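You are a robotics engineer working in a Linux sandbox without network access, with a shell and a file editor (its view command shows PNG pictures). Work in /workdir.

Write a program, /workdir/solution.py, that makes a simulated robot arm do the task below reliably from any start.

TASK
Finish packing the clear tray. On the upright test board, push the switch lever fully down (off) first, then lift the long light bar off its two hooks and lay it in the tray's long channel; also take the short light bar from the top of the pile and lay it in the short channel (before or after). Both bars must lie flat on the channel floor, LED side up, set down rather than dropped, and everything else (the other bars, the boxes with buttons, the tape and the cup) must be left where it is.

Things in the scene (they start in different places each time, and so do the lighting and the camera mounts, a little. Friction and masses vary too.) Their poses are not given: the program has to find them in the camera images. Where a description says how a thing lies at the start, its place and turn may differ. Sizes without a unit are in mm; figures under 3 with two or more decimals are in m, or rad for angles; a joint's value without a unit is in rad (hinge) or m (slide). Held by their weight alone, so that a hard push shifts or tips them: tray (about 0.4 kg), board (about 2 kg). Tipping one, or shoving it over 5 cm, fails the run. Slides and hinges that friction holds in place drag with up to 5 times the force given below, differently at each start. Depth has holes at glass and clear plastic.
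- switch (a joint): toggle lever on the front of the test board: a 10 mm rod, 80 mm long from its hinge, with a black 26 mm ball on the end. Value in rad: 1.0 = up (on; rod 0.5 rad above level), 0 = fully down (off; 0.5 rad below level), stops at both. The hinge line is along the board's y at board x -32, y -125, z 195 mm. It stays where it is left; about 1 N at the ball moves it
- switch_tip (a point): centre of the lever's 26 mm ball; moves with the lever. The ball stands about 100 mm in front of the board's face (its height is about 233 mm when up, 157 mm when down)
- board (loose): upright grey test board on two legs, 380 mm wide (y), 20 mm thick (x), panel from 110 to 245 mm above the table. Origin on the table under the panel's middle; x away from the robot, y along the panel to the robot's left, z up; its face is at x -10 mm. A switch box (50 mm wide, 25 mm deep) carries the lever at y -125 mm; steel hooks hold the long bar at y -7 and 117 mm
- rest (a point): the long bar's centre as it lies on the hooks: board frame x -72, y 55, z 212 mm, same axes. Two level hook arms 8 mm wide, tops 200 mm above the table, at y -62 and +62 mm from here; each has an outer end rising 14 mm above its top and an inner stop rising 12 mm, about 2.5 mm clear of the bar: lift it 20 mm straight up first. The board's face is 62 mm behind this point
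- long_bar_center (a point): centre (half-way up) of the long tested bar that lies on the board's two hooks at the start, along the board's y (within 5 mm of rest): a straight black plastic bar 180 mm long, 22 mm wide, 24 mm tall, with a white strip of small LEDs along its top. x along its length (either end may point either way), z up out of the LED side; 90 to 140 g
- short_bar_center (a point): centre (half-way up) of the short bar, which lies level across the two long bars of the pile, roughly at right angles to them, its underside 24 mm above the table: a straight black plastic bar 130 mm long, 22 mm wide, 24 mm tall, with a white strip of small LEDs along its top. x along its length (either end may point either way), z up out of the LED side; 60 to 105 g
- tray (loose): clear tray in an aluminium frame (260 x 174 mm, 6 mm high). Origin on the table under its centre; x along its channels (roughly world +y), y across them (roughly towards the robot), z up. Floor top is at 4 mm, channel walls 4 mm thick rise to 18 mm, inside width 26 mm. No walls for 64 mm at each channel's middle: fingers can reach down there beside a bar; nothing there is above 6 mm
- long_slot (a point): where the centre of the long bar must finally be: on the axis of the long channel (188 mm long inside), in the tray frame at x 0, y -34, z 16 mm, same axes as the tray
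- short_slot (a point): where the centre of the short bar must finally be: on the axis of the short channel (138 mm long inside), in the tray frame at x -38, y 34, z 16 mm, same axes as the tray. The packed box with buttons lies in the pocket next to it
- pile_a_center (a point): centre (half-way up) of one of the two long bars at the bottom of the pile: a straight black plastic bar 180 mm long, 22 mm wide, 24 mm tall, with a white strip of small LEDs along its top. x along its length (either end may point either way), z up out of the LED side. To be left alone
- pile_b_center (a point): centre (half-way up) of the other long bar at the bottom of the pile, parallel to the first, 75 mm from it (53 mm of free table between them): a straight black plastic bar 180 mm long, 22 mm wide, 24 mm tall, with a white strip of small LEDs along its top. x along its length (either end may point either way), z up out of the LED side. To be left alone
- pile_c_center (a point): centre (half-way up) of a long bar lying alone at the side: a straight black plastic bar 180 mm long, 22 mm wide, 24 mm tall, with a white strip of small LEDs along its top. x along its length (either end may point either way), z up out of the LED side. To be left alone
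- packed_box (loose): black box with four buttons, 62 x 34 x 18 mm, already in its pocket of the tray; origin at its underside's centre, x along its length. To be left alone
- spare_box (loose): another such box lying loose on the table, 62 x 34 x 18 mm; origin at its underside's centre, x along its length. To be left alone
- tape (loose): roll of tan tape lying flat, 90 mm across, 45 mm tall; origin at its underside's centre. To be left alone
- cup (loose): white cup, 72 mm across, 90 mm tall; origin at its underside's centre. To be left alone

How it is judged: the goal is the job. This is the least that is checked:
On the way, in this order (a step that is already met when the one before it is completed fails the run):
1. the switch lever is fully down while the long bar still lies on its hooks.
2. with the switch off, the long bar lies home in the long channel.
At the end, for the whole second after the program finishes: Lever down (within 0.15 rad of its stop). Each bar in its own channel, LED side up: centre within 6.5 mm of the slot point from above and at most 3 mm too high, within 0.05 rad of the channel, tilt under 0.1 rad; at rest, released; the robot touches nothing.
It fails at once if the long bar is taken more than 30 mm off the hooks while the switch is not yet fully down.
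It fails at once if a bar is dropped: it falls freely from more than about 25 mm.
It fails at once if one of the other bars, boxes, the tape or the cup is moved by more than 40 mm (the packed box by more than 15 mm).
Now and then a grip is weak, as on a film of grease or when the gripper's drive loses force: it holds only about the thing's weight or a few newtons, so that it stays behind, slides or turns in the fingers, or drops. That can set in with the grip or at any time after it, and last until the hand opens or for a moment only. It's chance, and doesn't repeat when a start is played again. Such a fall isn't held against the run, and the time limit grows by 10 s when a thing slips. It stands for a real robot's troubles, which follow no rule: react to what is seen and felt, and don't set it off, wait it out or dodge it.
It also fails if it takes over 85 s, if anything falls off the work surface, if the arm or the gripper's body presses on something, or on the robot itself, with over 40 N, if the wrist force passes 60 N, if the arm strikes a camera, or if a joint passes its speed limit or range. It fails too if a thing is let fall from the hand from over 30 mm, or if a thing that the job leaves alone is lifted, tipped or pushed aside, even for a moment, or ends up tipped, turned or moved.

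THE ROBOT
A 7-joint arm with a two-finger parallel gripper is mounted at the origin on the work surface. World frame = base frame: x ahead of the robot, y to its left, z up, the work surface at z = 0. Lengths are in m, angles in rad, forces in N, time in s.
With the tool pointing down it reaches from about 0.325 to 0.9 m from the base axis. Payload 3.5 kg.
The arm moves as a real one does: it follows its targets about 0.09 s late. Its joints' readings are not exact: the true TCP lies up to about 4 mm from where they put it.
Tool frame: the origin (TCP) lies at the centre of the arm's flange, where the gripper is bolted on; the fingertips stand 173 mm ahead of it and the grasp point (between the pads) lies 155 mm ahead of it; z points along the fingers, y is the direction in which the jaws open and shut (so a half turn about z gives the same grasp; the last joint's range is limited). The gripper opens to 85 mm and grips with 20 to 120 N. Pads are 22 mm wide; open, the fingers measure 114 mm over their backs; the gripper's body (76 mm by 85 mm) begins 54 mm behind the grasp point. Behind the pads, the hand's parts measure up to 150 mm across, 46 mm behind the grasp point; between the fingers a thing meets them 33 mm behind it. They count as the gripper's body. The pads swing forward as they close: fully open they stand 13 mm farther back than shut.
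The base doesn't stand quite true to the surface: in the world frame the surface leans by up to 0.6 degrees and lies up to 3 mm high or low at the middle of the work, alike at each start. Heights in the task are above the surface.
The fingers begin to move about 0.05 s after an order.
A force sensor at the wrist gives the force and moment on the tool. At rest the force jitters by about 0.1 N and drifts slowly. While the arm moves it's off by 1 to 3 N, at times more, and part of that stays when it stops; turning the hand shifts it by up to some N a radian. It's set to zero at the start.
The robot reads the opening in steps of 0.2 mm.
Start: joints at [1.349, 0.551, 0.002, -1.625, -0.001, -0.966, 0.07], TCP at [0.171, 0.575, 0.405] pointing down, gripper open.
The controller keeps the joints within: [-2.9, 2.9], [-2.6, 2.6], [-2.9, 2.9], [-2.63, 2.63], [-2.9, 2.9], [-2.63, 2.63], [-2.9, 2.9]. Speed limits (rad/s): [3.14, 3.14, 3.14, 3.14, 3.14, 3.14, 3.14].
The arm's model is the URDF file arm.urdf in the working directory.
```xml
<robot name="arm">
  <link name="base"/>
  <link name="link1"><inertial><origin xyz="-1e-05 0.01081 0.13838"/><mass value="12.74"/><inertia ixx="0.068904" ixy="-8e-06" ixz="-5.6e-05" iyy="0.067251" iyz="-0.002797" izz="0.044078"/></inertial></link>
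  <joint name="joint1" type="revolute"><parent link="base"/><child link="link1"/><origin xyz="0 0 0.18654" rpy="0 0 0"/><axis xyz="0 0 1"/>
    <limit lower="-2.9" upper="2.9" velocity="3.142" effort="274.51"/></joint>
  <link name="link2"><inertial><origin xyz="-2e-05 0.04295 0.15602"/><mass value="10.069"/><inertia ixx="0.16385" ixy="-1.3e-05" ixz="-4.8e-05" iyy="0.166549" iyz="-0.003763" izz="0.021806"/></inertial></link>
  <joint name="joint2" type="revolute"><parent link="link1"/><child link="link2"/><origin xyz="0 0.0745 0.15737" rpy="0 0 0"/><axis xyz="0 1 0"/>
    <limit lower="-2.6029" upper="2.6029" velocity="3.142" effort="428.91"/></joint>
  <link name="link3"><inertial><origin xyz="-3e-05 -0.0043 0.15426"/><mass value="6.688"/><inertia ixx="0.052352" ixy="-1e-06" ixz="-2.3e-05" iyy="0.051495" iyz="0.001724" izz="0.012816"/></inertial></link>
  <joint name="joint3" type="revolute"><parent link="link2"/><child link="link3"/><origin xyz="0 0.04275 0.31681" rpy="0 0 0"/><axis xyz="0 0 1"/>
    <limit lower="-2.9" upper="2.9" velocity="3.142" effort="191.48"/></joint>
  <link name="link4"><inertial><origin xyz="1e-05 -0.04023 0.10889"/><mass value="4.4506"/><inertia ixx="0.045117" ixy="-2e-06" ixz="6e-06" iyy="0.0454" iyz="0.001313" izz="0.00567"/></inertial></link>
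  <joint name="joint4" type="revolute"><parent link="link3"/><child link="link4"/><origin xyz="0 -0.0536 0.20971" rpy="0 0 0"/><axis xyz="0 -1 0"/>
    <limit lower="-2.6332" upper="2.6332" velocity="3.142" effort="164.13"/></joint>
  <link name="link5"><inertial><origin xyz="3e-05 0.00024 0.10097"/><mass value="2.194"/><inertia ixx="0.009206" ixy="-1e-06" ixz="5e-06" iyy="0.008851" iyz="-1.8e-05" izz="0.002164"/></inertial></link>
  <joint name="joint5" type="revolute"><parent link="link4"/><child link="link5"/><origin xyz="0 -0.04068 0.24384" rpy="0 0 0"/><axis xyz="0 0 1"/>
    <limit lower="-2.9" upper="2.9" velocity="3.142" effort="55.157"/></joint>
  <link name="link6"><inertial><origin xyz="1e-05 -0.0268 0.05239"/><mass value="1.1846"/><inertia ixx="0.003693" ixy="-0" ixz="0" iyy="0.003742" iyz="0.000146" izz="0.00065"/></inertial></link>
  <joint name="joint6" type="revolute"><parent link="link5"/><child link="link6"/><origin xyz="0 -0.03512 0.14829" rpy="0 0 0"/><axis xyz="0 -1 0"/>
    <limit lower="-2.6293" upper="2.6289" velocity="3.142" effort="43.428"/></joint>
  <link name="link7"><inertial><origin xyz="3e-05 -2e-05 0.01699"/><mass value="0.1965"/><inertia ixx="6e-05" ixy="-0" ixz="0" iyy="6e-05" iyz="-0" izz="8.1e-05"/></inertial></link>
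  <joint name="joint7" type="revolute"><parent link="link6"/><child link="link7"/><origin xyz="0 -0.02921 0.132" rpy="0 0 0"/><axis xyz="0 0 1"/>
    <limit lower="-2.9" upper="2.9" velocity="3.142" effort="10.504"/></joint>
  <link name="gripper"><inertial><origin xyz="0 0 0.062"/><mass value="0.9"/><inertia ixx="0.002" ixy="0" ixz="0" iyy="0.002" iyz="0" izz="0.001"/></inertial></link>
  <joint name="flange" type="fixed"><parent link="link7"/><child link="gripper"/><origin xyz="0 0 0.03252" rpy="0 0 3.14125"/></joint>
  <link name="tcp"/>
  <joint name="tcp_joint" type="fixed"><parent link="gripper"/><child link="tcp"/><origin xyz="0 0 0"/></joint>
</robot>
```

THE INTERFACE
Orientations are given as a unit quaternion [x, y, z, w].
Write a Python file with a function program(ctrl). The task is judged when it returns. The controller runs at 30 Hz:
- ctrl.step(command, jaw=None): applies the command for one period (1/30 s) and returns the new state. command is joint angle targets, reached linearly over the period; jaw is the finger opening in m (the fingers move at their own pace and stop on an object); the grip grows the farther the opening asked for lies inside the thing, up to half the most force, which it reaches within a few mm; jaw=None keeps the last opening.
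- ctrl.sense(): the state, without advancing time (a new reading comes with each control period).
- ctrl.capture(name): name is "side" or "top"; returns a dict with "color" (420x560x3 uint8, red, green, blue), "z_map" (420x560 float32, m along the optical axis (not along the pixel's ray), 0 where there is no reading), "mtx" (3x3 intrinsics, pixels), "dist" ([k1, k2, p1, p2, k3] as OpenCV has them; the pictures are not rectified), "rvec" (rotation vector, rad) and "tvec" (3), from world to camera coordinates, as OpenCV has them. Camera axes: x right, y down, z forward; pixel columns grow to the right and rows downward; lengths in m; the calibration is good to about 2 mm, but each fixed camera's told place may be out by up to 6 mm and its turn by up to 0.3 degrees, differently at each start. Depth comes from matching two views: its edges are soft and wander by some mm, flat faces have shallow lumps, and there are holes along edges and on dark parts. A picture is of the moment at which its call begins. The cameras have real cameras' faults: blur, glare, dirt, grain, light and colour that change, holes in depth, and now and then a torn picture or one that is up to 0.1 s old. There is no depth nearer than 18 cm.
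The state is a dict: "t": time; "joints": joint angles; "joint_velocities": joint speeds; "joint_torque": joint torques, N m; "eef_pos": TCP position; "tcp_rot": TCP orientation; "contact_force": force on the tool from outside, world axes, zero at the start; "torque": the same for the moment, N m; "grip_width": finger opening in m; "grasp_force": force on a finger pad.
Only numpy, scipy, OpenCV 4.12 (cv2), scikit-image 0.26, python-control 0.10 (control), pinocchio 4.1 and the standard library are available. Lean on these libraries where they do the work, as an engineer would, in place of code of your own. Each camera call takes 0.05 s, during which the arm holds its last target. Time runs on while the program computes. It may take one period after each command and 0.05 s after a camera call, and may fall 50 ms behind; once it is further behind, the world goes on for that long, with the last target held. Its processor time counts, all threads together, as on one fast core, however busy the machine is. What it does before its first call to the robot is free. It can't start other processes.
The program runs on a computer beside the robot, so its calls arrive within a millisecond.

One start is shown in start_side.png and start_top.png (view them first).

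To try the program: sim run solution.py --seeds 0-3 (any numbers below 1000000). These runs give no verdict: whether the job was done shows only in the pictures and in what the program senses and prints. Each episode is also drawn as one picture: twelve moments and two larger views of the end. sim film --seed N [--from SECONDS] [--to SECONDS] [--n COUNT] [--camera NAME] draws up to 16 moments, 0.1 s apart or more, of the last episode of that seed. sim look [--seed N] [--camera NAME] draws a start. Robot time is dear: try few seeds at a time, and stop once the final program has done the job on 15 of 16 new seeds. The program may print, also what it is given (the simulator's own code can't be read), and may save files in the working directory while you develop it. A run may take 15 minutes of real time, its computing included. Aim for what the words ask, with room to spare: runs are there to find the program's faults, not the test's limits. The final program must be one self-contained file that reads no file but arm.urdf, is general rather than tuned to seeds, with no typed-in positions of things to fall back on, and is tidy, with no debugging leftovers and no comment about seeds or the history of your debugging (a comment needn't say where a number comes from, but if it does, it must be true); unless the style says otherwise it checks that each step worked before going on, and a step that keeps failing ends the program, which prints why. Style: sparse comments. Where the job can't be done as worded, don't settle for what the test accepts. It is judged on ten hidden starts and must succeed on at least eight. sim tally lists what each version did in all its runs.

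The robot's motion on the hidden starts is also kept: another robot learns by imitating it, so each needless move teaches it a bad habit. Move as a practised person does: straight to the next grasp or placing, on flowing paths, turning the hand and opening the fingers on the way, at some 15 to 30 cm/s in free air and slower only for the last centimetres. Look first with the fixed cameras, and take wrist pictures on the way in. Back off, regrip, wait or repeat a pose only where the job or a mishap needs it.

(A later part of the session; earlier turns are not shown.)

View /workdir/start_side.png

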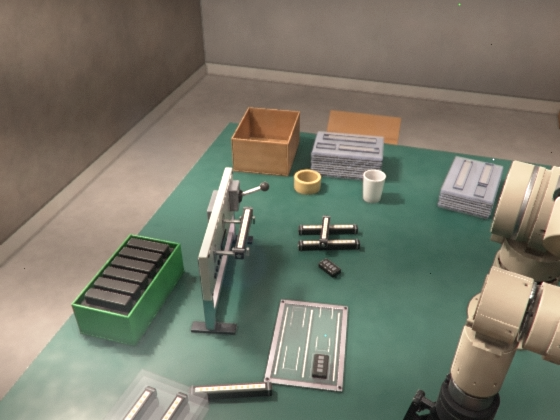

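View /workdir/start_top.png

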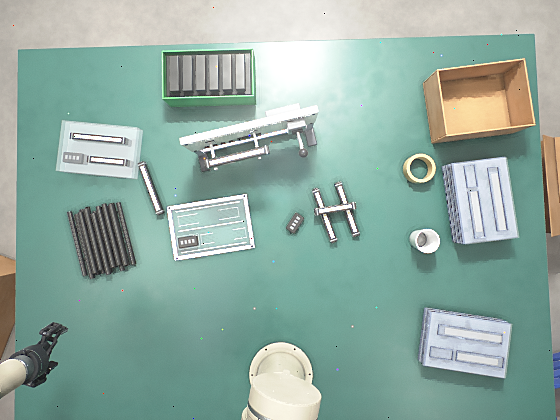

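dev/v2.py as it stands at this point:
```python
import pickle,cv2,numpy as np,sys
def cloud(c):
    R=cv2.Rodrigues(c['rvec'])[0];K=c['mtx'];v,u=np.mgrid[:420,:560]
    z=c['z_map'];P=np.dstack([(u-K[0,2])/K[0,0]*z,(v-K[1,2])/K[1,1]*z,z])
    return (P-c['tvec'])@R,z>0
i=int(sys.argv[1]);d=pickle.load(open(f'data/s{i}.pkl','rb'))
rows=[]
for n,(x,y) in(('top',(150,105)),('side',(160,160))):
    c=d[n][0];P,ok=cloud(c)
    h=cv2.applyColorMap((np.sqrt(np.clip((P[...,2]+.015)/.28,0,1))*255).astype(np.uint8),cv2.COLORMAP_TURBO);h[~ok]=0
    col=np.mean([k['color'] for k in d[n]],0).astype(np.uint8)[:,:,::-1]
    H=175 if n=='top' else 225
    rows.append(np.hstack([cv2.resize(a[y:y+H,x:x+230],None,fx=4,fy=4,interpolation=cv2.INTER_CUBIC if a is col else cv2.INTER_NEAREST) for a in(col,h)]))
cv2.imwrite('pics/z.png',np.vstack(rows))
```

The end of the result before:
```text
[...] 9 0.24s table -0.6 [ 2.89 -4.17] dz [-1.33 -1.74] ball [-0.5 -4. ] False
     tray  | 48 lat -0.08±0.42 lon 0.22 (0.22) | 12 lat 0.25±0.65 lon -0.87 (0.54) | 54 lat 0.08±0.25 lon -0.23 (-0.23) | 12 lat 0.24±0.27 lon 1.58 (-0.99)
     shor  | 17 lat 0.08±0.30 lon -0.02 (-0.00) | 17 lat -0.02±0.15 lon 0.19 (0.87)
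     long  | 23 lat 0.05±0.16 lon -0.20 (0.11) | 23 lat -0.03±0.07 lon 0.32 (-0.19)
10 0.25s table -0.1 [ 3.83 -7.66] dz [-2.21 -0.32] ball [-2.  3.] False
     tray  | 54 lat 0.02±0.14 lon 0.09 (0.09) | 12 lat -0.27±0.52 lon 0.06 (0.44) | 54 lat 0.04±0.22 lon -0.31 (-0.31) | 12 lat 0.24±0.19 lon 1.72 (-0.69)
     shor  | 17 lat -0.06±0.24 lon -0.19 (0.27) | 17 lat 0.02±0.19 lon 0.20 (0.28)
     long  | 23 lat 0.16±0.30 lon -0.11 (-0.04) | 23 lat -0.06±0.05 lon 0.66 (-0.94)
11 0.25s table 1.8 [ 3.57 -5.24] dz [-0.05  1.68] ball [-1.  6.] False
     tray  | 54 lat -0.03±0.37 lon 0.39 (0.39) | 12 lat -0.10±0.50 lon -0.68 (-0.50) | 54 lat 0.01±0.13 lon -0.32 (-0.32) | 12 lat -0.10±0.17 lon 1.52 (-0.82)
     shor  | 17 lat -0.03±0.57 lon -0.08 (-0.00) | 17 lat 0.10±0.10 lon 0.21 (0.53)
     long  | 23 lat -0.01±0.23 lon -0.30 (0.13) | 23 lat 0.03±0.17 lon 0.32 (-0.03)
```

```bash
cd /workdir; sed -i '/survey.s = /d' dev/see.py; cat > dev/act.py <<'E'


def fit_bar(views, bar, guess, sigma, reaches):
    """Refine a bar's pose from the visible parts of its LED strip; None if too little of it is seen.

    `sigma` is the guess's uncertainty along, across and above the bar and in pitch and yaw.
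    """
    marks = bar_marks(bar)
    # An end of the strip only counts if the dark end cap beyond it is in sight too.
    probes = np.stack([marks[:, :3] + k * np.c_[marks[:, 3:5], np.zeros(len(marks))] for k in (-0.005, 0, 0.005)], 1)

    def moved(v):
        return guess @ pose(v[:3], (0, v[3], v[4]))

    def errors(v):
        back = inv(moved(v))
        return np.concatenate([mark_errors(s, back @ s.camera.pose) for s in sightings])

    v = np.zeros(5)
    for reach in reaches:
        points = apply(moved(v), probes)
        sightings = []
        for view in views:
            hidden = (view.heights(points) - points[..., 2] > 0.015).any(axis=1)
            if not hidden.all():
                sightings.append(read_marks(view, view.grey, moved(v), marks[~hidden], reach, 2.0))
        if sum(len(s.marks) for s in sightings) < 5:
            return None
        v = least_squares(lambda v: np.r_[robust(errors(v), max(reach / 4, 0.0006)), v / sigma], v,
                          method="lm", x_scale=sigma, ftol=1e-3).x
    fit_bar.debug = sightings, errors(v), v
    agreeing = np.concatenate([s.marks[:, 0] for s in sightings])[np.abs(errors(v)) < 0.0012]
    return moved(v) if len(agreeing) >= 5 and np.ptp(agreeing) > 0.025 else None


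# ---------------------------------------------------------------- the arm

HAND_TO_FLANGE = pose((0, 0, 0.172), (np.pi, 0, 0))
JOINT_LIMITS = np.array([2.9, 2.6, 2.9, 2.63, 2.9, 2.63, 2.9]) - 0.03
SPEED, ACCELERATION, TURN_RATE, JOINT_RATE = 0.28, 0.7, 1.4, 2.4


def rounded(corners, radius):
    """Points 0.5 mm apart along a polyline whose corners are cut by parabolas."""
    corners = [c for i, c in enumerate(corners) if i == 0 or norm(c - corners[i - 1]) > 1e-6]
    t = np.linspace(0, 1, 120)[:, None]
    points = [corners[0]]
    for i, (a, b, c) in enumerate(zip(corners, corners[1:], corners[2:])):
        cut = min(radius, norm(a - b) / 2), min(radius, norm(c - b) / 2)
        enter, leave = b + (a - b) * cut[0] / norm(a - b), b + (c - b) * cut[1] / norm(c - b)
        points += list((1 - t) ** 2 * enter + 2 * t * (1 - t) * b + t ** 2 * leave)
    points = np.array(points + [corners[-1]])
    s = np.r_[0, np.cumsum(norm(np.diff(points, axis=0), axis=1))]
    even = np.linspace(0, s[-1], int(s[-1] / 0.0005) + 5)
    return even, np.stack([np.interp(even, s, p) for p in points.T], 1)


def timed(s, points, limit):
    """Distance along the path at each control period, under the speed and acceleration limits."""
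    ds = max(s[1], 1e-9)
    bend = norm(np.gradient(np.gradient(points, ds, axis=0), ds, axis=0), axis=1)
    v = np.minimum(limit, np.sqrt(ACCELERATION / (bend + 1e-6)))
    v[[0, -1]] = 0
    budget = 2 * ACCELERATION * s
    v2 = np.minimum.accumulate(v ** 2 - budget) + budget
    v2 = np.minimum.accumulate((v2 + budget)[::-1])[::-1] - budget
    v = np.sqrt(np.maximum(v2, 1e-10))
    t = np.r_[0, np.cumsum(2 * ds / (v[1:] + v[:-1]))]
    steps = np.interp(np.arange(-2, t[-1] / DT + 3) * DT, t, s)
    return np.convolve(steps, np.ones(3) / 3, "valid")[1:]


def ease(x):
    x = np.clip(x, 0, 1)
    return x * x * (3 - 2 * x)


class Arm:
    def __init__(self, ctrl):
        self.ctrl = ctrl
        self.model = pin.buildModelFromUrdf("arm.urdf")
        self.data = self.model.createData()
        self.tcp = self.model.getFrameId("tcp")
        self.table = np.eye(4)
        self.state = ctrl.sense()
        self.q = np.array(self.state["joints"], float)
        self.jaw = 0.085

    def hand_at(self, q):
        flange = pin.updateFramePlacement(self.model, self._placed(q), self.tcp).homogeneous
        return inv(self.table) @ flange @ inv(HAND_TO_FLANGE)

    def _placed(self, q):
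        pin.forwardKinematics(self.model, self.data, np.asarray(q, float))
        return self.data

    @property
    def hand(self):
        return self.hand_at(self.state["joints"])

    @property
    def target(self):
        return self.hand_at(self.q)

    @property
    def force(self):
        return np.array(self.state["contact_force"])

    def solve(self, hand, q):
        """Inverse kinematics from q, with the redundant third joint held still."""
        goal, q, free = pin.SE3(self.table @ hand @ HAND_TO_FLANGE), q.copy(), [0, 1, 3, 4, 5, 6]
        for _ in range(30):
            now = pin.updateFramePlacement(self.model, self._placed(q), self.tcp)
            error = pin.log6(now.actInv(goal)).vector
            if norm(error) < 1e-6:
                return q
            J = pin.computeFrameJacobian(self.model, self.data, q, self.tcp)[:, free]
            q[free] += J.T @ np.linalg.solve(J @ J.T + 1e-6 * np.eye(6), error)
        raise Failure("a pose is out of the arm's reach")

    def step(self, hand=None):
        goal = self.q if hand is None else self.solve(hand, self.q)
        if (np.abs(goal) > JOINT_LIMITS).any():
            raise Failure("a pose is beyond a joint's range")
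        start = self.q
        parts = int(np.abs(goal - start).max() / (JOINT_RATE * DT)) + 1
        for k in range(parts):
            self.q = start + (goal - start) * (k + 1) / parts
            self.state = self.ctrl.step(self.q, self.jaw)

    def wait(self, periods):
        for _ in range(periods):
            self.step()

    def move(self, via, goal, jaw=None, speed=SPEED, radius=0.08, slow=(), straight=(0.0, 0.0), until=None):
        """Flow through the points `via` to the pose `goal`; returns True if `until()` cut the move short.

        `slow` lists (distance from the goal, speed) limits. The hand turns and the jaws move
        everywhere but on the first and last `straight` metres.
        """
        start, start_jaw = self.target, self.jaw
        s, points = rounded([start[:3, 3], *via, goal[:3, 3]], radius)
        turn = pin.log3(start[:3, :3].T @ goal[:3, :3])
        first = min(straight[0], 0.3 * s[-1])
        span = max(s[-1] - first - min(straight[1], 0.4 * s[-1]), 1e-9)
        turning = np.gradient(ease((s - first) / span), max(s[1], 1e-9)) * norm(turn)
        limit = np.minimum(speed, TURN_RATE / (turning + 1e-6))
        for distance, cap in slow:
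            limit[s >= s[-1] - distance] = np.minimum(limit[s >= s[-1] - distance], cap)
        for d in timed(s, points, limit):
            share = ease((d - first) / span)
            hand = start @ pose(rotvec=share * turn)
            hand[:3, 3] = [np.interp(d, s, p) for p in points.T]
            if jaw is not None:
                self.jaw = start_jaw + share * (jaw - start_jaw)
            self.step(hand)
            if until is not None and until():
                return True
        return False

    def halt(self):
        """Take back the lead that the targets have over the arm."""
        self.step(self.hand)

    def nearest_turn(self, grasp, later):
        """Of a grasp and its half-turn twin, the nearer one that also leaves the wrist room at `later`."""
        now = self.target
        options = []
        for twin in (np.eye(4), flat_pose(0, 0, 0, np.pi)):
            wrist, last, turns = [self.q[6]], now, []
            for hand in (grasp @ twin, later @ twin):
                turns.append(yaw_of(inv(last) @ hand))
                swing = np.arctan2(hand[1, 3], hand[0, 3]) - np.arctan2(last[1, 3], last[0, 3])
                wrist.append(wrist[-1] + swing - turns[-1])
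                last = hand
            options.append((np.abs(wrist[1:]).max() > 2.7, abs(turns[0]), grasp @ twin))
        return min(options, key=lambda option: option[:2])[2]


class Touch:
    """Feels the upward force rise above its recent level, which the sensor's drift doesn't do."""

    def __init__(self, arm, rise, below=np.inf):
        self.arm, self.rise, self.below, self.history = arm, rise, below, []

    def __call__(self):
        self.history.append(self.arm.force[2])
        level_ = np.median(self.history[-18:])
        return self.arm.hand[2, 3] < self.below and self.history[-1] - level_ > self.rise


# ---------------------------------------------------------------- the job

OPEN, SHUT = 0.042, 0.010
GRIP_DEPTH = 0.003
HOVER = 0.032


def raised(T, height):
    return pose(height * UP) @ T


class Job:
    def __init__(self, ctrl):
        self.ctrl = ctrl
        self.arm = Arm(ctrl)
        shots = {"top": [], "side": []}
        for _ in range(2):
            for name in shots:
                shots[name].append(ctrl.capture(name))
        self.cameras = {name: Camera(shots[name][0]) for name in shots}
        self.first_views = [View(self.cameras[name], shots[name]) for name in shots]
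        self.arm.table, self.things = survey(self.first_views)
        self.board = locate_board(self.first_views[0], self.things[LONG])

    def look(self):
        shots = {name: self.ctrl.capture(name) for name in self.cameras}
        return [View(camera, [shots[name]]) for name, camera in self.cameras.items()]

    def slot(self, bar):
        return self.things["tray"] @ pose(bar.slot)

    def press_switch(self):
        arm = self.arm

        def fingertips(angle):
            # Rolling with the ball keeps the fingertips from having to slide on it.
            return apply(self.board, ball_centre(angle) + (0.01 * angle, 0, BALL_RADIUS))

        def hand(point):
            return flat_pose(*point, yaw_of(self.board))

        top, bottom = fingertips(LEVER_SWING), fingertips(-LEVER_SWING)
        arc = [fingertips(a) for a in np.linspace(LEVER_SWING, -LEVER_SWING, 6)]
        goal = arm.nearest_turn(hand(bottom - 0.012 * UP), hand(bottom))
        stopped = arm.move([top + 0.07 * UP] + arc, goal, jaw=0.0, straight=(0, 0.13),
                           slow=[(0.105, 0.07), (0.024, 0.02)], until=Touch(arm, 4.0, bottom[2] + 0.012))
        arm.halt()
        print("switch", stopped, arm.hand[2, 3] - bottom[2], arm.state["t"])

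    def grip(self):
        arm = self.arm
        while arm.jaw > SHUT:
            arm.jaw = max(arm.jaw - 0.0025, SHUT)
            arm.step()
        arm.wait(4)
        print("grip", arm.state["grip_width"], arm.state["grasp_force"], arm.state["t"])

    def pack(self, bar):
        arm = self.arm
        lying = self.things[bar]
        grasp = arm.nearest_turn(raised(lying, -GRIP_DEPTH), self.slot(bar))
        here, there = arm.target[:3, 3], grasp[:3, 3]
        front = -self.board[:3, 0]
        if bar is SHORT:
            via = [here + 0.02 * UP + 0.01 * front, there + 0.12 * UP]
        else:
            via = [here + 0.08 * UP, there + 0.10 * front + 0.06 * UP, there + 0.06 * UP]
        arm.move(via, grasp, jaw=OPEN + 0.008 * (bar is SHORT), straight=(0.02, 0.06), slow=[(0.025, 0.08)])
        self.grip()
        held = inv(arm.hand) @ lying
        slot = self.slot(bar)
        hover = raised(slot, HOVER) @ inv(held)
        if bar is SHORT:
            via = [there + 0.07 * UP, hover[:3, 3] + 0.05 * UP]
        else:
            via = [there + 0.05 * UP, there + 0.05 * UP + 0.10 * front, hover[:3, 3] + 0.08 * UP]
        arm.move(via, hover, straight=(0.03, 0.03))
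        arm.wait(5)
        views = self.look()
        seen = fit_bar(views, bar, arm.hand @ held, np.array([0.003, 0.006, 0.003, 0.01, 0.02]), (0.012, 0.004, 0.003))
        print("lever", lever_is_down(views, self.board))
        print("seen", fit_bar.debug[2] * 1e3, [len(s.marks) for s in fit_bar.debug[0]], fit_bar.debug[1].std(), arm.state["t"])
        shift = (seen[:3, 3] - (arm.hand @ held)[:3, 3]) @ seen[:3, 1] * seen[:3, 1]
        arm.table = arm.table @ pose(-shift)
        held = inv(arm.hand) @ seen
        home = slot @ inv(held)
        touched = arm.move([home[:3, 3] + 0.022 * UP], raised(home, -0.008), speed=0.05, straight=(0, 0.03),
                           slow=[(0.014, 0.02)], until=Touch(arm, 3.0))
        arm.halt()
        print("placed", touched, (inv(home) @ arm.hand)[:3, 3] * 1e3, arm.state["t"])
        while arm.jaw < OPEN - 0.004:
            arm.jaw += 0.004
            arm.step()
        arm.wait(2)


def program(ctrl):
    job = Job(ctrl)
    job.press_switch()
    job.pack(SHORT)
    job.pack(LONG)
    job.arm.move([], raised(job.arm.target, 0.10))
    job.arm.wait(4)
    job.look()
E
cat > dev/wrap.py <<'E'


import pickle as _pk, time as _tm, traceback as _tb
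_program = program
class _Log:
    def __init__(s, c): s.c = c; s.steps = []; s.shots = []
    def sense(s): return s.c.sense()
    def step(s, q, jaw=None):
        r = s.c.step(q, jaw); s.steps.append((np.array(q), jaw, r)); return r
    def capture(s, n):
        st = s.c.sense(); r = s.c.capture(n); s.shots.append((n, st, r)); return r
def program(ctrl):
    np.set_printoptions(precision=2, suppress=True, linewidth=200)
    L = _Log(ctrl)
    try: _program(L)
    except Exception: print(_tb.format_exc())
    _pk.dump((L.steps, L.shots), open(f'/workdir/logs/new_{_tm.time():.3f}.pkl', 'wb'))
E
cat > dev/go.sh <<'E'
#!/bin/bash
# usage: go.sh source first last
cd /workdir; mkdir -p logs; cat $1 dev/wrap.py > dev/logged.py
for s in $(seq $2 $3); do sim run dev/logged.py --seeds $s; for f in logs/new_*; do mv $f logs/$s.pkl; done; done
E
chmod +x dev/go.sh; cat dev/see.py dev/act.py > dev/cur.py; time dev/go.sh dev/cur.py 1 1; ls pics
```

```text
seed 1: ran (21.57 s, 0.27 s of it while the program computed)
  peaks (forces smoothed over 0.04 s; joint_speed as a share of its limit): {'wrist_N': 22.23, 'joint_speed': 0.5}
  printed:
    switch True -0.0002991779864528754 5.9333
    grip 0.020592 60.06222367286682 8.8
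    lever True
    seen [-0.57  0.05 -0.73  0.12 -1.4 ] [5, 12] 0.00020326817469558446 11.1667
    placed True [ 0.21 -0.3  -0.61] 12.3
    grip 0.020384 62.099103927612305 15.5667
    lever True
    seen [ 1.11  0.95 -0.08  0.6  -1.32] [8, 13] 0.00014614876499023058 17.7667
    placed True [ 0.11 -0.55  0.1 ] 18.9
seed 1 drawn, picture: /workdir/pics/film_13_1.png
1 run
all_side.png
all_top.png
film_13_1.png
z.png

real	0m21.462s
user	0m0.039s
sys	0m0.005s
```

View /workdir/pics/film_13_1.png

```bash
cd /workdir; cat > dev/pl.py <<'E'
import sys,pickle,numpy as np,cv2
steps,shots=pickle.load(open(f'logs/{sys.argv[1]}.pkl','rb'))
np.set_printoptions(precision=1,suppress=True,linewidth=200)
if len(sys.argv)>2:
  for a,b in zip(sys.argv[2::2],sys.argv[3::2]):
    for q,j,s in steps:
        if float(a)<=s['t']<=float(b):print(f"{s['t']:.2f}",s['eef_pos']*1e3,s['contact_force'],s['torque']*100,f"jaw {j*1e3:.1f} {s['grip_width']*1e3:.1f} {s['grasp_force']:.1f}")
    print()
else:
    t=np.array([s['t'] for _,_,s in steps]);F=np.array([s['contact_force'] for _,_,s in steps]);P=np.array([s['eef_pos'] for _,_,s in steps])
    im=np.full((900,1600,3),255,np.uint8)
    def ln(y,y0,k,c):cv2.polylines(im,[np.c_[t/t[-1]*1600,y0-y*k].astype(np.int32)],False,c,1,cv2.LINE_AA)
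    for s in range(int(t[-1])+1):x=int(s/t[-1]*1600);cv2.line(im,(x,0),(x,900),(225,)*3);cv2.putText(im,str(s),(x,12),0,.4,(0,0,0))
    for g in(-5,0,5,10):ln(0*t+g,350,20,(200,)*3)
    for i,c in enumerate([(0,0,255),(0,160,0),(255,0,0)]):ln(F[:,i],350,20,c)
    ln(np.linalg.norm(np.gradient(P,t,axis=0),axis=1),700,600,(0,0,0));ln(P[:,2]-.17,700,600,(255,0,0))
    ln(np.array([s['grip_width'] for _,_,s in steps]),890,2000,(0,0,0));ln(np.array([s['grasp_force'] for _,_,s in steps]),890,2,(0,0,255))
    cv2.imwrite('pics/p.png',im)
    S=shots[4:]
    cv2.imwrite('pics/z.png',np.vstack([np.hstack([cv2.resize(r['color'][y:y+200,x:x+200,::-1],None,fx=3,fy=3,interpolation=cv2.INTER_CUBIC) for n,_,r in S if n==k][:6]) for k,x,y in(('top',140,120),('side',200,200))]))
E
python dev/pl.py 1; python dev/pl.py 1 5.5 6.3 12.0 12.6 15 15.8 18.6 19.1
```

View /workdir/pics/p.png

View /workdir/pics/z.png

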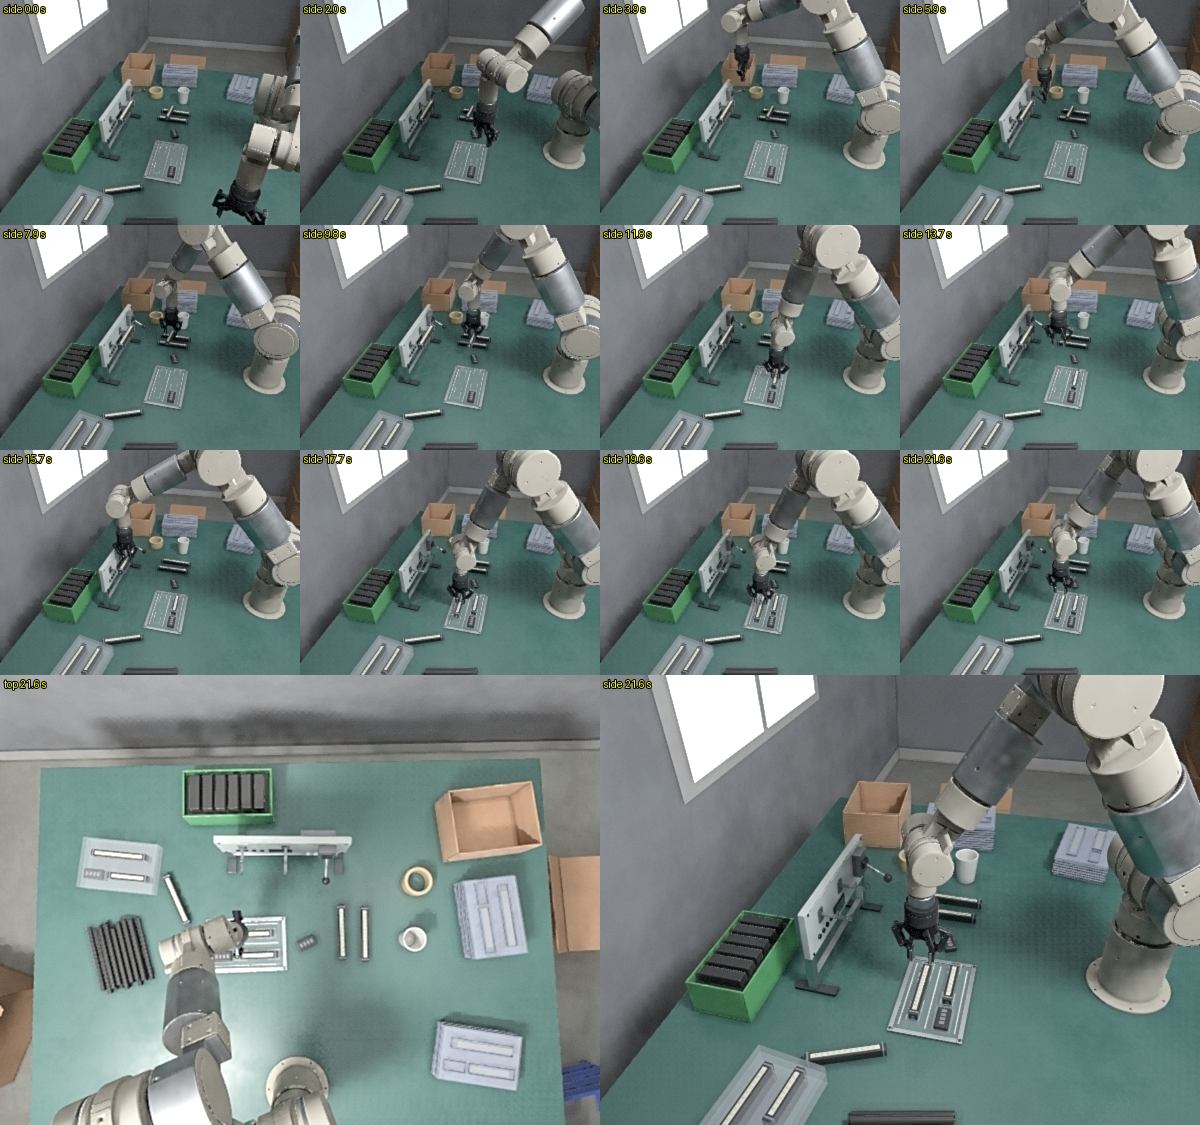

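```text
5.50 [633.9 -96.1 348.5] [-9.2  0.4  2. ] [12.4 40.3 -3.3] jaw 0.0 -0.0 0.9
5.53 [634.1 -96.1 347.9] [-8.8  0.6  2.3] [10.4 38.  -3.2] jaw 0.0 -0.0 0.9
5.57 [634.3 -96.1 347.2] [-8.2  1.   2.3] [11.  37.6 -3.5] jaw 0.0 -0.0 0.9
5.60 [634.4 -96.1 346.5] [-9.1  1.1  1.6] [11.6 35.6 -4. ] jaw 0.0 -0.0 0.9
5.63 [634.6 -96.1 345.8] [-8.6  1.3  1.9] [12.8 33.  -4.1] jaw 0.0 -0.0 0.9
5.67 [634.8 -96.1 345.1] [-8.9  0.5  1.8] [12.4 31.  -3.5] jaw 0.0 -0.0 0.9
5.70 [635.  -96.1 344.4] [-8.9  0.6  1.5] [11.5 28.7 -3.6] jaw 0.0 -0.0 0.9
5.73 [635.1 -96.1 343.8] [-8.7  1.2  1.9] [12.6 25.3 -3.2] jaw 0.0 -0.0 1.0
5.77 [635.3 -96.2 343.1] [-8.6  1.1  1.8] [13.9 21.3 -3.2] jaw 0.0 -0.0 1.0
5.80 [635.5 -96.2 342.5] [-8.   0.8  2. ] [14.1 18.2 -3.9] jaw 0.0 -0.0 1.0
5.83 [635.6 -96.2 341.8] [-7.9  0.7  2.2] [13.1 13.8 -3.5] jaw 0.0 -0.0 1.0
5.87 [635.8 -96.2 341.2] [-7.3  0.8  2.3] [13.7  8.3 -3.4] jaw 0.0 -0.0 1.1
5.90 [635.9 -96.2 340.6] [-8.7  1.6  6.8] [23.8 20.  -3. ] jaw 0.0 -0.0 3.6
5.93 [636.  -96.2 340.4] [-9.3  1.8  9.9] [35.4 37.9 -2.7] jaw 0.0 -0.0 5.2
5.97 [636.  -96.2 340.3] [-9.8  2.  10.6] [34.1 40.3 -3.5] jaw 0.0 -0.0 5.4
6.00 [636.  -96.2 340.4] [-9.8  1.4  9.6] [30.8 36.  -3.5] jaw 0.0 -0.0 4.8
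6.03 [635.9 -96.2 340.5] [-9.2  1.3  7.7] [28.7 31.4 -3.2] jaw 0.0 -0.0 3.8
6.07 [635.9 -96.2 340.7] [-8.5  1.1  5. ] [22.2 24.8 -2.8] jaw 0.0 -0.0 2.5
6.10 [635.7 -96.1 341. ] [-7.2  0.9  1.3] [ 9.7 -1.1 -3.4] jaw 0.0 -0.0 0.6
6.13 [635.  -96.1 341.8] [-6.2  0.7 -0.7] [ 0.1 -0.3 -3.9] jaw 0.0 0.0 0.0
6.17 [633.7 -96.1 343.2] [-7.2  0.  -1. ] [ 1.3  4.3 -4.1] jaw 0.0 0.0 0.0
6.20 [632.4 -96.  345.6] [-8.2  1.  -0.2] [ 0.8  7.2 -3.8] jaw 0.0 0.0 0.0
6.23 [631.3 -96.  348.4] [-7.9  1.3  0.2] [ 1.1  5.  -3.8] jaw 0.0 0.0 0.0
6.27 [630.3 -96.1 351. ] [-7.1  0.7  1.3] [ 3.   1.  -3.6] jaw 0.0 0.0 0.0
6.30 [628.8 -96.6 353.1] [-5.8  0.6  0.1] [ 5.1 -4.3 -3.4] jaw 0.0 0.0 0.0

12.00 [424.2 120.1 191.1] [ 1.8  0.7 -1.4] [ 0.7 -0.2 -2.4] jaw 10.0 20.6 59.6
12.03 [424.3 120.1 190.6] [ 1.8  1.2 -0.8] [ 0.5 -0.4 -2. ] jaw 10.0 20.6 59.6
12.07 [424.3 120.2 190.1] [ 1.6  1.4 -1.2] [ 1.7 -0.7 -1.6] jaw 10.0 20.6 59.6
12.10 [424.4 120.2 189.6] [ 1.9  1.8 -1.5] [ 1.  -0.7 -1.6] jaw 10.0 20.6 59.6
12.13 [424.4 120.3 189.1] [ 1.3  1.4 -1.1] [ 1.1 -1.2 -1.7] jaw 10.0 20.6 59.6
12.17 [424.5 120.3 188.5] [ 1.3  1.6 -1.1] [ 1.  -0.7 -2.5] jaw 10.0 20.6 59.6
12.20 [424.5 120.3 187.8] [ 1.3  1.8 -0.7] [ 1.2 -0.5 -1.4] jaw 10.0 20.6 59.6
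12.23 [424.4 120.3 187.1] [ 1.1  1.9 -0.7] [ 1.3 -0.1 -1.5] jaw 10.0 20.6 59.6
12.27 [424.4 120.3 186.5] [ 0.9  3.  12.3] [16.5 -0.9 -0.9] jaw 10.0 20.6 61.5
12.30 [424.5 120.3 186.4] [-0.4  4.2 18.3] [53.6 68.1 -0.4] jaw 10.0 20.6 62.0
12.33 [424.5 120.4 186.4] [-0.8  1.6 23.1] [ 5.2 58.2 -2.6] jaw 14.0 20.6 62.6
12.37 [424.5 120.3 186.5] [-0.3  2.  16.1] [ 9.5 40.6 -2.3] jaw 18.0 20.6 61.9
12.40 [424.5 120.3 186.5] [ 0.4  1.2 10.2] [-3.6 26.3 -1.4] jaw 22.0 20.6 61.0
12.43 [424.5 120.4 186.4] [ 2.2  1.  -0.2] [-1.4 -8.3 -1.4] jaw 26.0 21.4 21.8
12.47 [424.4 120.5 186.2] [1.3 1.7 0.4] [ 2.1 -1.4 -1.9] jaw 30.0 23.3 0.0
12.50 [424.4 120.5 186.2] [1.1 1.8 0. ] [ 2.6  1.  -1.2] jaw 34.0 27.0 0.0
12.53 [424.4 120.4 186.3] [1.  1.1 0.5] [-0.   0.2 -0.7] jaw 38.0 31.2 0.0
12.57 [424.5 120.4 186.4] [1.5 1.3 0.7] [ 0.6 -0.9 -1.2] jaw 38.0 35.2 0.0
12.60 [424.5 120.5 186.3] [1.4 1.6 0.5] [ 0.9 -1.3 -1.4] jaw 38.0 37.6 0.0

15.00 [678.   81.  380.6] [ 1.5  0.6 -0.2] [ 0.7  0.2 -1.9] jaw 42.0 42.0 0.0
15.03 [678.   80.9 380. ] [ 1.1  0.6 -0.5] [ 1.1  1.1 -2.1] jaw 39.5 42.0 0.0
15.07 [678.2  80.9 380. ] [ 1.2  1.1 -0.1] [ 0.9 -0.5 -1.8] jaw 37.0 40.6 0.0
15.10 [678.3  80.9 380.4] [1.2 0.5 0.2] [ 0.8 -1.5 -1.5] jaw 34.5 38.3 0.0
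15.13 [678.3  80.9 380.6] [1.1 0.8 0.4] [ 0.3 -0.2 -1.1] jaw 32.0 35.8 0.0
15.17 [678.3  80.9 380.5] [1.  0.9 0.1] [ 0.5 -0.9 -1.4] jaw 29.5 33.3 0.0
15.20 [678.3  80.9 380.3] [ 1.1  0.8 -0.5] [ 0.5 -0.3 -1.2] jaw 27.0 30.8 0.0
15.23 [678.3  80.9 380.2] [ 0.8  1.2 -0.1] [ 0.7  0.4 -1. ] jaw 24.5 28.3 0.0
15.27 [678.4  80.9 380.3] [ 1.9  1.5 -0.2] [-1.2 -9.4 -1.2] jaw 22.0 25.8 0.0
15.30 [678.4  80.9 380.5] [ 1.   1.4 -0.1] [ 1.3 -1.6 -1.5] jaw 19.5 23.3 0.0
15.33 [678.4  80.9 380.7] [-0.1  1.6  8.8] [19.3 20.3 -1.3] jaw 17.0 21.0 35.7
15.37 [678.6  81.  380.8] [2.5 0.9 0.7] [  2.5 -15.1  -1. ] jaw 14.5 20.4 61.6
15.40 [678.6  81.  380.8] [1.  1.3 3.3] [ 2.5 13.9 -1.8] jaw 12.0 20.4 62.1
15.43 [678.6  80.9 380.8] [0.9 1.4 2.6] [ 8.2  4.1 -1.4] jaw 10.0 20.4 62.1
15.47 [678.6  80.9 380.8] [1.  1.4 2.6] [ 9.3  5.8 -1.4] jaw 10.0 20.4 62.1
15.50 [678.6  81.  380.8] [0.9 1.2 2.7] [ 5.1  7.7 -1.6] jaw 10.0 20.4 62.1
15.53 [678.6  80.9 380.8] [1.  1.4 2.1] [ 5.1  3.2 -0.9] jaw 10.0 20.4 62.1
15.57 [678.6  80.9 380.8] [0.8 1.5 2.6] [ 8.   7.7 -1.2] jaw 10.0 20.4 62.1
15.60 [678.6  80.9 380.8] [0.9 1.3 2.5] [ 6.9  5.5 -1. ] jaw 10.0 20.4 62.1
15.63 [678.6  80.9 380.8] [0.9 1.3 2.1] [ 4.6  5.  -1.2] jaw 10.0 20.4 62.1
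15.67 [678.6  80.9 380.8] [0.8 1.2 1.1] [ 2.9  4.  -1.1] jaw 10.0 20.4 62.0
15.70 [678.5  80.9 380.9] [ 1.5  0.7 -1.7] [ 1.7 -5.1 -1.5] jaw 10.0 20.4 61.7
15.73 [678.4  80.9 381.2] [ 1.2  1.7 -2.6] [  3.4 -11.    4.4] jaw 10.0 20.4 61.5
15.77 [678.4  80.8 382.3] [ 2.6  1.8 -3.6] [  1.5 -29.8   8.4] jaw 10.0 20.4 61.5
15.80 [678.4  80.8 384.6] [ 2.9  1.2 -3.6] [  3.2 -35.2   8.5] jaw 10.0 20.4 61.5

18.60 [492.2 157.3 190.4] [ 0.8  1.5 -1.3] [ 0.4  0.6 -2. ] jaw 10.0 20.4 61.6
18.63 [492.3 157.3 189.8] [ 1.4  1.5 -1.2] [ 0.7 -0.5 -1.6] jaw 10.0 20.4 61.6
18.67 [492.4 157.4 189.4] [ 1.5  1.1 -1.1] [ 0.6 -1.1 -1.5] jaw 10.0 20.4 61.6
18.70 [492.5 157.4 188.9] [ 1.6  1.2 -0.7] [ 1.2 -0.4 -1.7] jaw 10.0 20.4 61.6
18.73 [492.5 157.4 188.4] [ 1.3  0.8 -0.7] [ 1.  -0.9 -0.9] jaw 10.0 20.4 61.6
18.77 [492.6 157.4 187.8] [ 1.3  1.8 -0.8] [ 0.9 -1.  -1.8] jaw 10.0 20.4 61.6
18.80 [492.6 157.4 187.2] [ 1.4  1.4 -0.9] [ 0.5 -0.7 -2.1] jaw 10.0 20.4 61.6
18.83 [492.6 157.4 186.5] [ 1.   1.7 -0.7] [ 0.7 -0.1 -1.9] jaw 10.0 20.4 61.6
18.87 [492.7 157.5 186.1] [-2.3  2.3 13.5] [15.  79.1 -0.6] jaw 10.0 20.4 63.4
18.90 [492.8 157.5 186.1] [-0.8  3.1 19.3] [30.2 51.5 -1.7] jaw 10.0 20.4 64.2
18.93 [492.8 157.5 186.1] [-1.5  2.3 22.4] [12.3 65.5 -2.3] jaw 14.0 20.4 64.6
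18.97 [492.8 157.5 186.1] [-0.   2.5 12.9] [17.7 36.5 -0.2] jaw 18.0 20.4 63.4
19.00 [492.7 157.5 186.1] [0.4 2.2 8.1] [ 9.3 27.6 -1.5] jaw 22.0 20.4 62.9
19.03 [492.7 157.5 186.1] [1.7 1.1 0.2] [-5.7 -7.  -1.9] jaw 26.0 21.4 22.9
19.07 [492.6 157.4 185.9] [ 1.1  1.1 -0.2] [ 1.   0.1 -1.5] jaw 30.0 23.3 0.0
19.10 [492.5 157.4 185.8] [ 1.3  1.5 -0.3] [-0.4  0.7 -1.5] jaw 34.0 27.0 0.0
```

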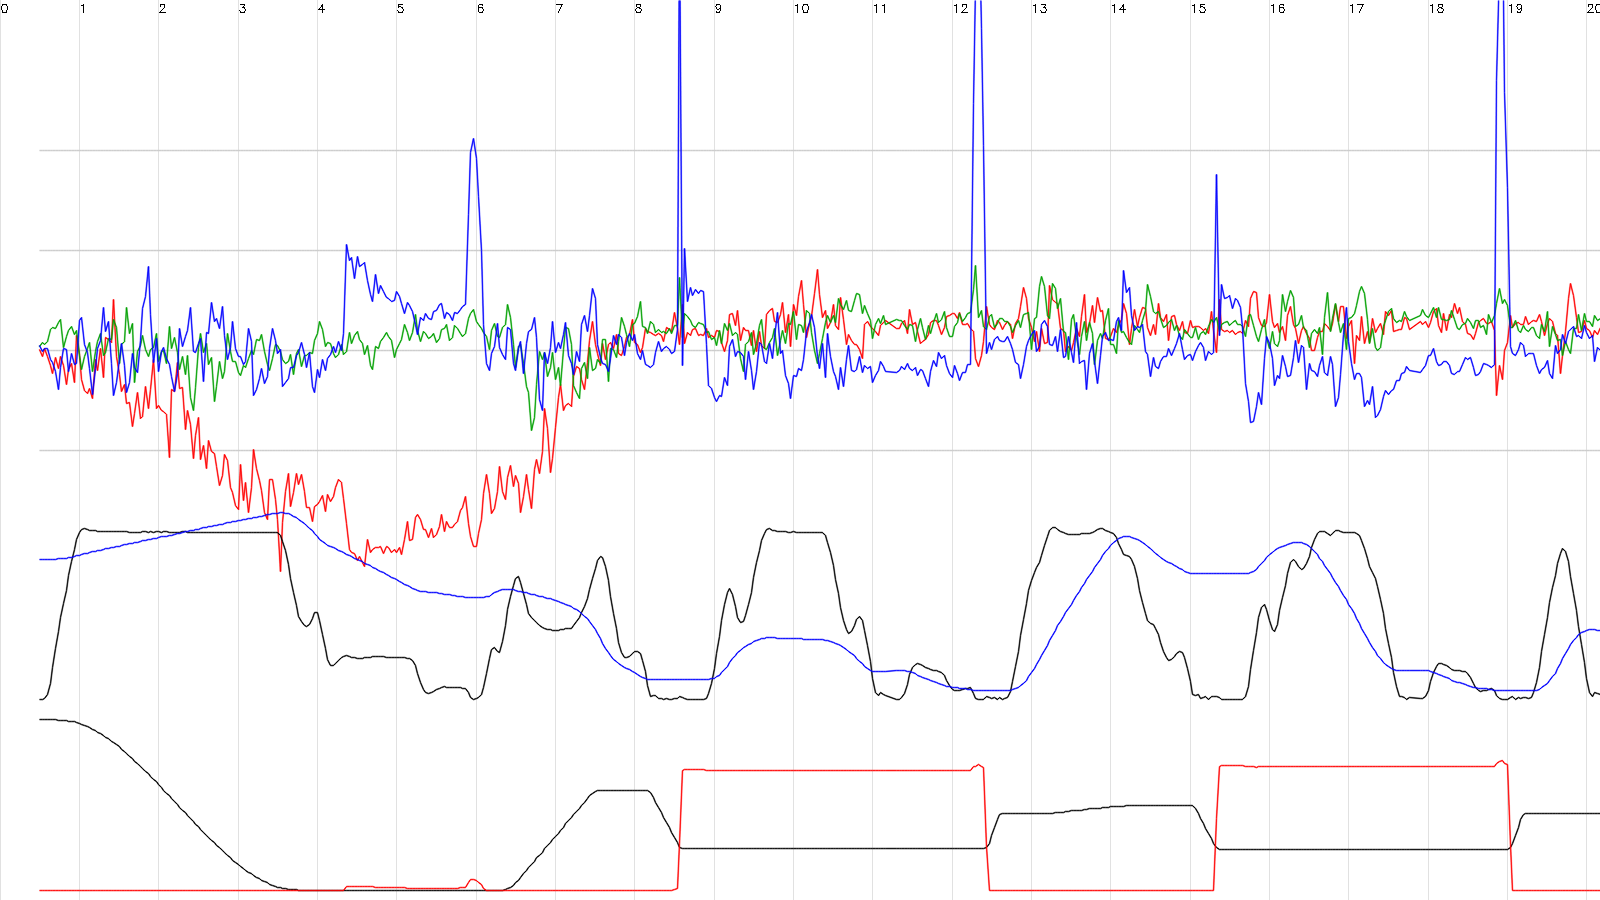

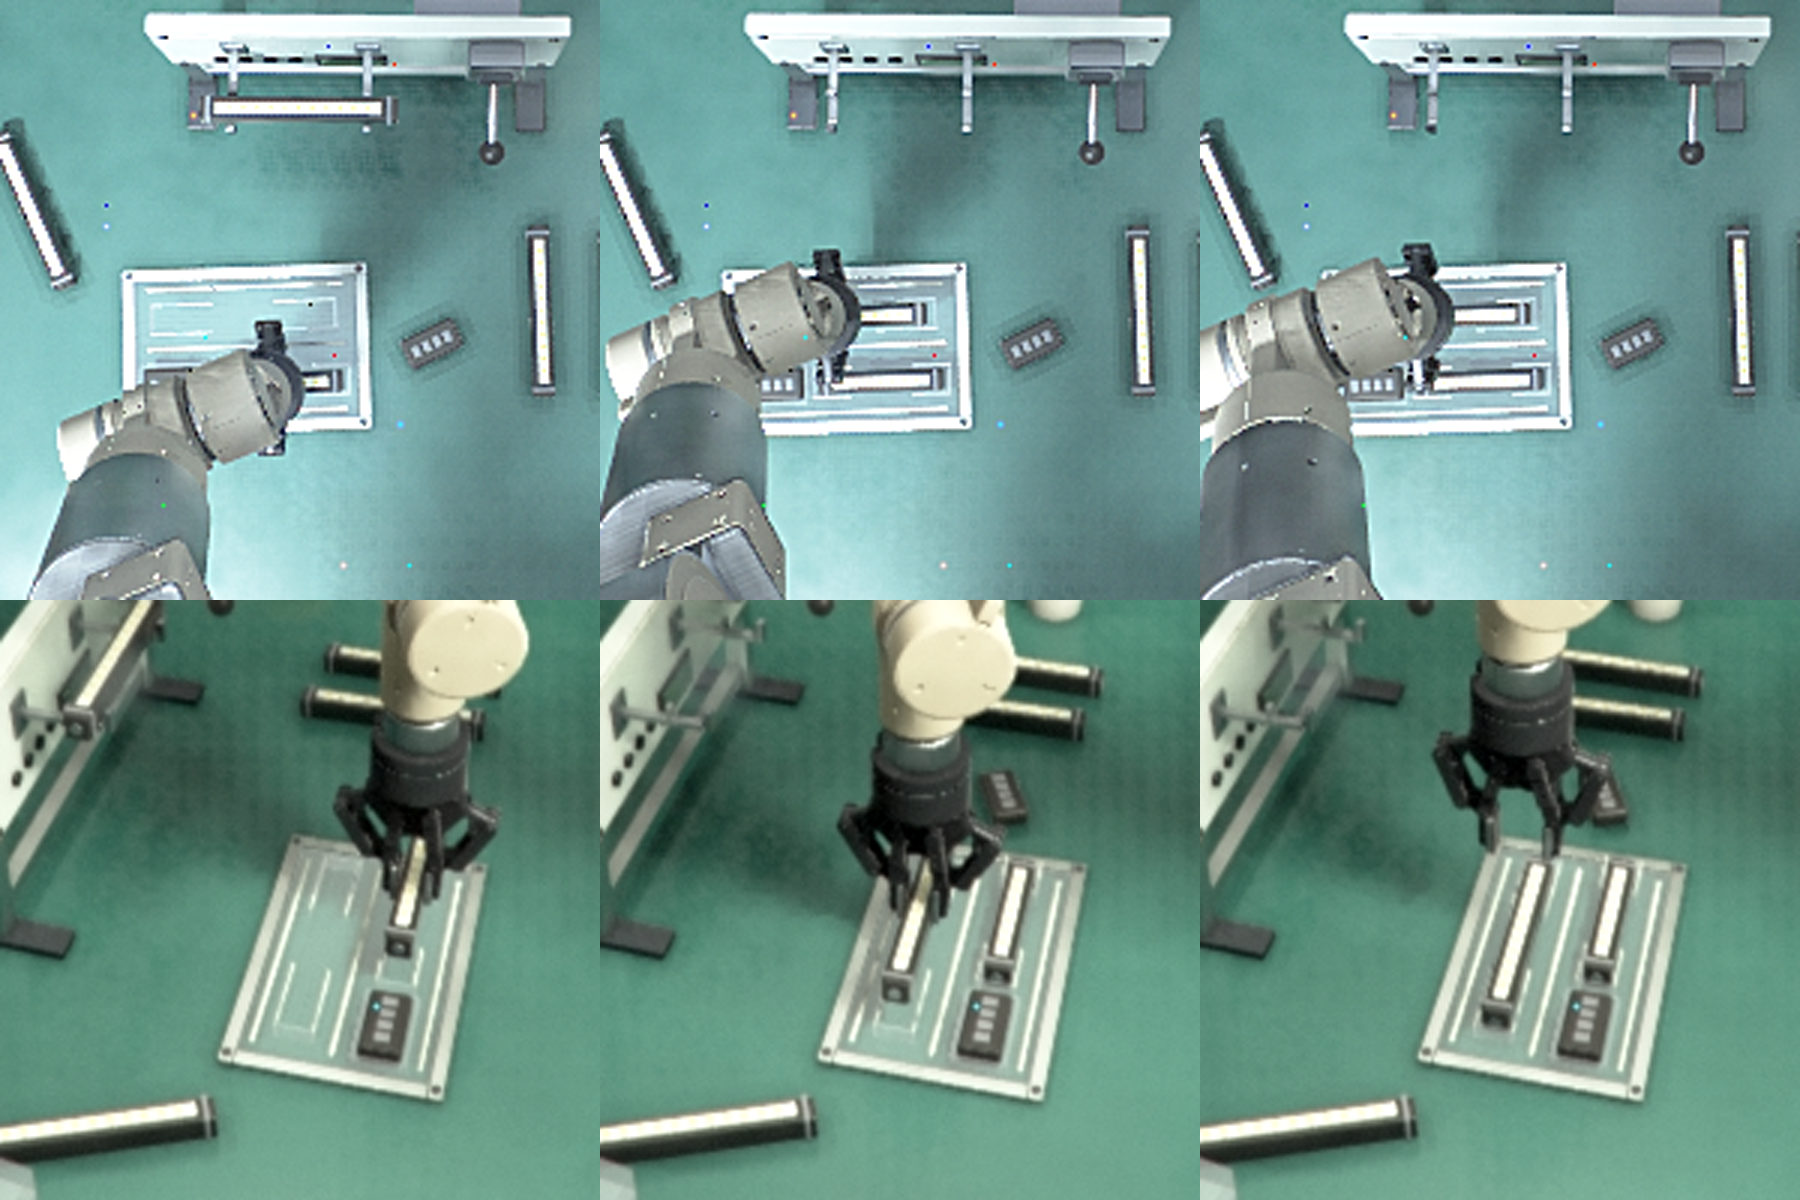

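```bash
cd /workdir; cat > dev/torn.py <<'E'
import pickle,numpy as np,cv2
for i in range(12):
    d=pickle.load(open(f'data/s{i}.pkl','rb'))
    for n in('top','side'):
        G=[cv2.GaussianBlur(c['color'].mean(2).astype(np.float32),(0,0),1) for c in d[n]];G=[g-cv2.GaussianBlur(g,(0,0),5) for g in G];M=np.median(G,0)
        o=[]
        for g in G:
            cc=[np.corrcoef(g[r:r+20].ravel(),M[r:r+20].ravel())[0,1] for r in range(120,400,20)];o.append(round(min(cc),2))
            sh=cv2.phaseCorrelate(g[100:380,100:420],M[100:380,100:420].astype(np.float32))[0];o.append(round(float(np.hypot(*sh)),2))
        print(i,n,[float(x) for x in o])
E
python dev/torn.py
```

```text
0 top [1.0, 0.0, 1.0, 0.01, 1.0, 0.0, 1.0, 0.0]
0 side [1.0, 0.01, 1.0, 0.01, 1.0, 0.0, 1.0, 0.0]
1 top [1.0, 0.01, 1.0, 0.0, 1.0, 0.01, 0.99, 0.02]
1 side [1.0, 0.01, 1.0, 0.0, 1.0, 0.01, 1.0, 0.01]
2 top [0.7, 0.02, 0.73, 0.02, 0.72, 0.02, 0.67, 0.01]
2 side [1.0, 0.01, 1.0, 0.01, 1.0, 0.01, 1.0, 0.01]
3 top [0.97, 0.02, 0.98, 0.01, 0.98, 0.0, 0.97, 0.01]
3 side [1.0, 0.01, 1.0, 0.01, 1.0, 0.0, 1.0, 0.01]
4 top [1.0, 0.0, 1.0, 0.0, 1.0, 0.0, 1.0, 0.0]
4 side [1.0, 0.01, 1.0, 0.01, 1.0, 0.01, 1.0, 0.01]
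5 top [0.99, 0.0, 0.97, 0.02, 0.99, 0.0, 0.99, 0.0]
5 side [0.99, 0.0, 0.98, 0.01, 0.98, 0.0, 0.98, 0.0]
6 top [0.64, 0.01, 0.7, 0.02, 0.63, 0.0, 0.72, 0.01]
6 side [0.99, 0.01, 0.99, 0.01, 0.99, 0.0, 0.99, 0.01]
7 top [0.99, 0.01, 1.0, 0.0, 1.0, 0.0, 1.0, 0.0]
7 side [1.0, 0.01, 1.0, 0.0, 1.0, 0.0, 1.0, 0.01]
8 top [0.98, 0.02, 0.95, 0.02, 0.98, 0.01, 0.98, 0.01]
8 side [1.0, 0.0, 1.0, 0.01, 1.0, 0.01, 1.0, 0.01]
9 top [0.9, 0.01, 0.9, 0.01, 0.92, 0.01, 0.9, 0.02]
9 side [1.0, 0.01, 1.0, 0.01, 1.0, 0.01, 1.0, 0.0]
10 top [0.93, 0.01, 0.96, 0.0, 0.95, 0.0, 0.94, 0.01]
10 side [1.0, 0.01, 1.0, 0.0, 1.0, 0.0, 1.0, 0.01]
11 top [0.88, 0.03, 0.95, 0.01, 0.94, 0.02, 0.88, 0.03]
11 side [0.98, 0.02, 1.0, 0.0, 1.0, 0.02, 0.99, 0.04]
```

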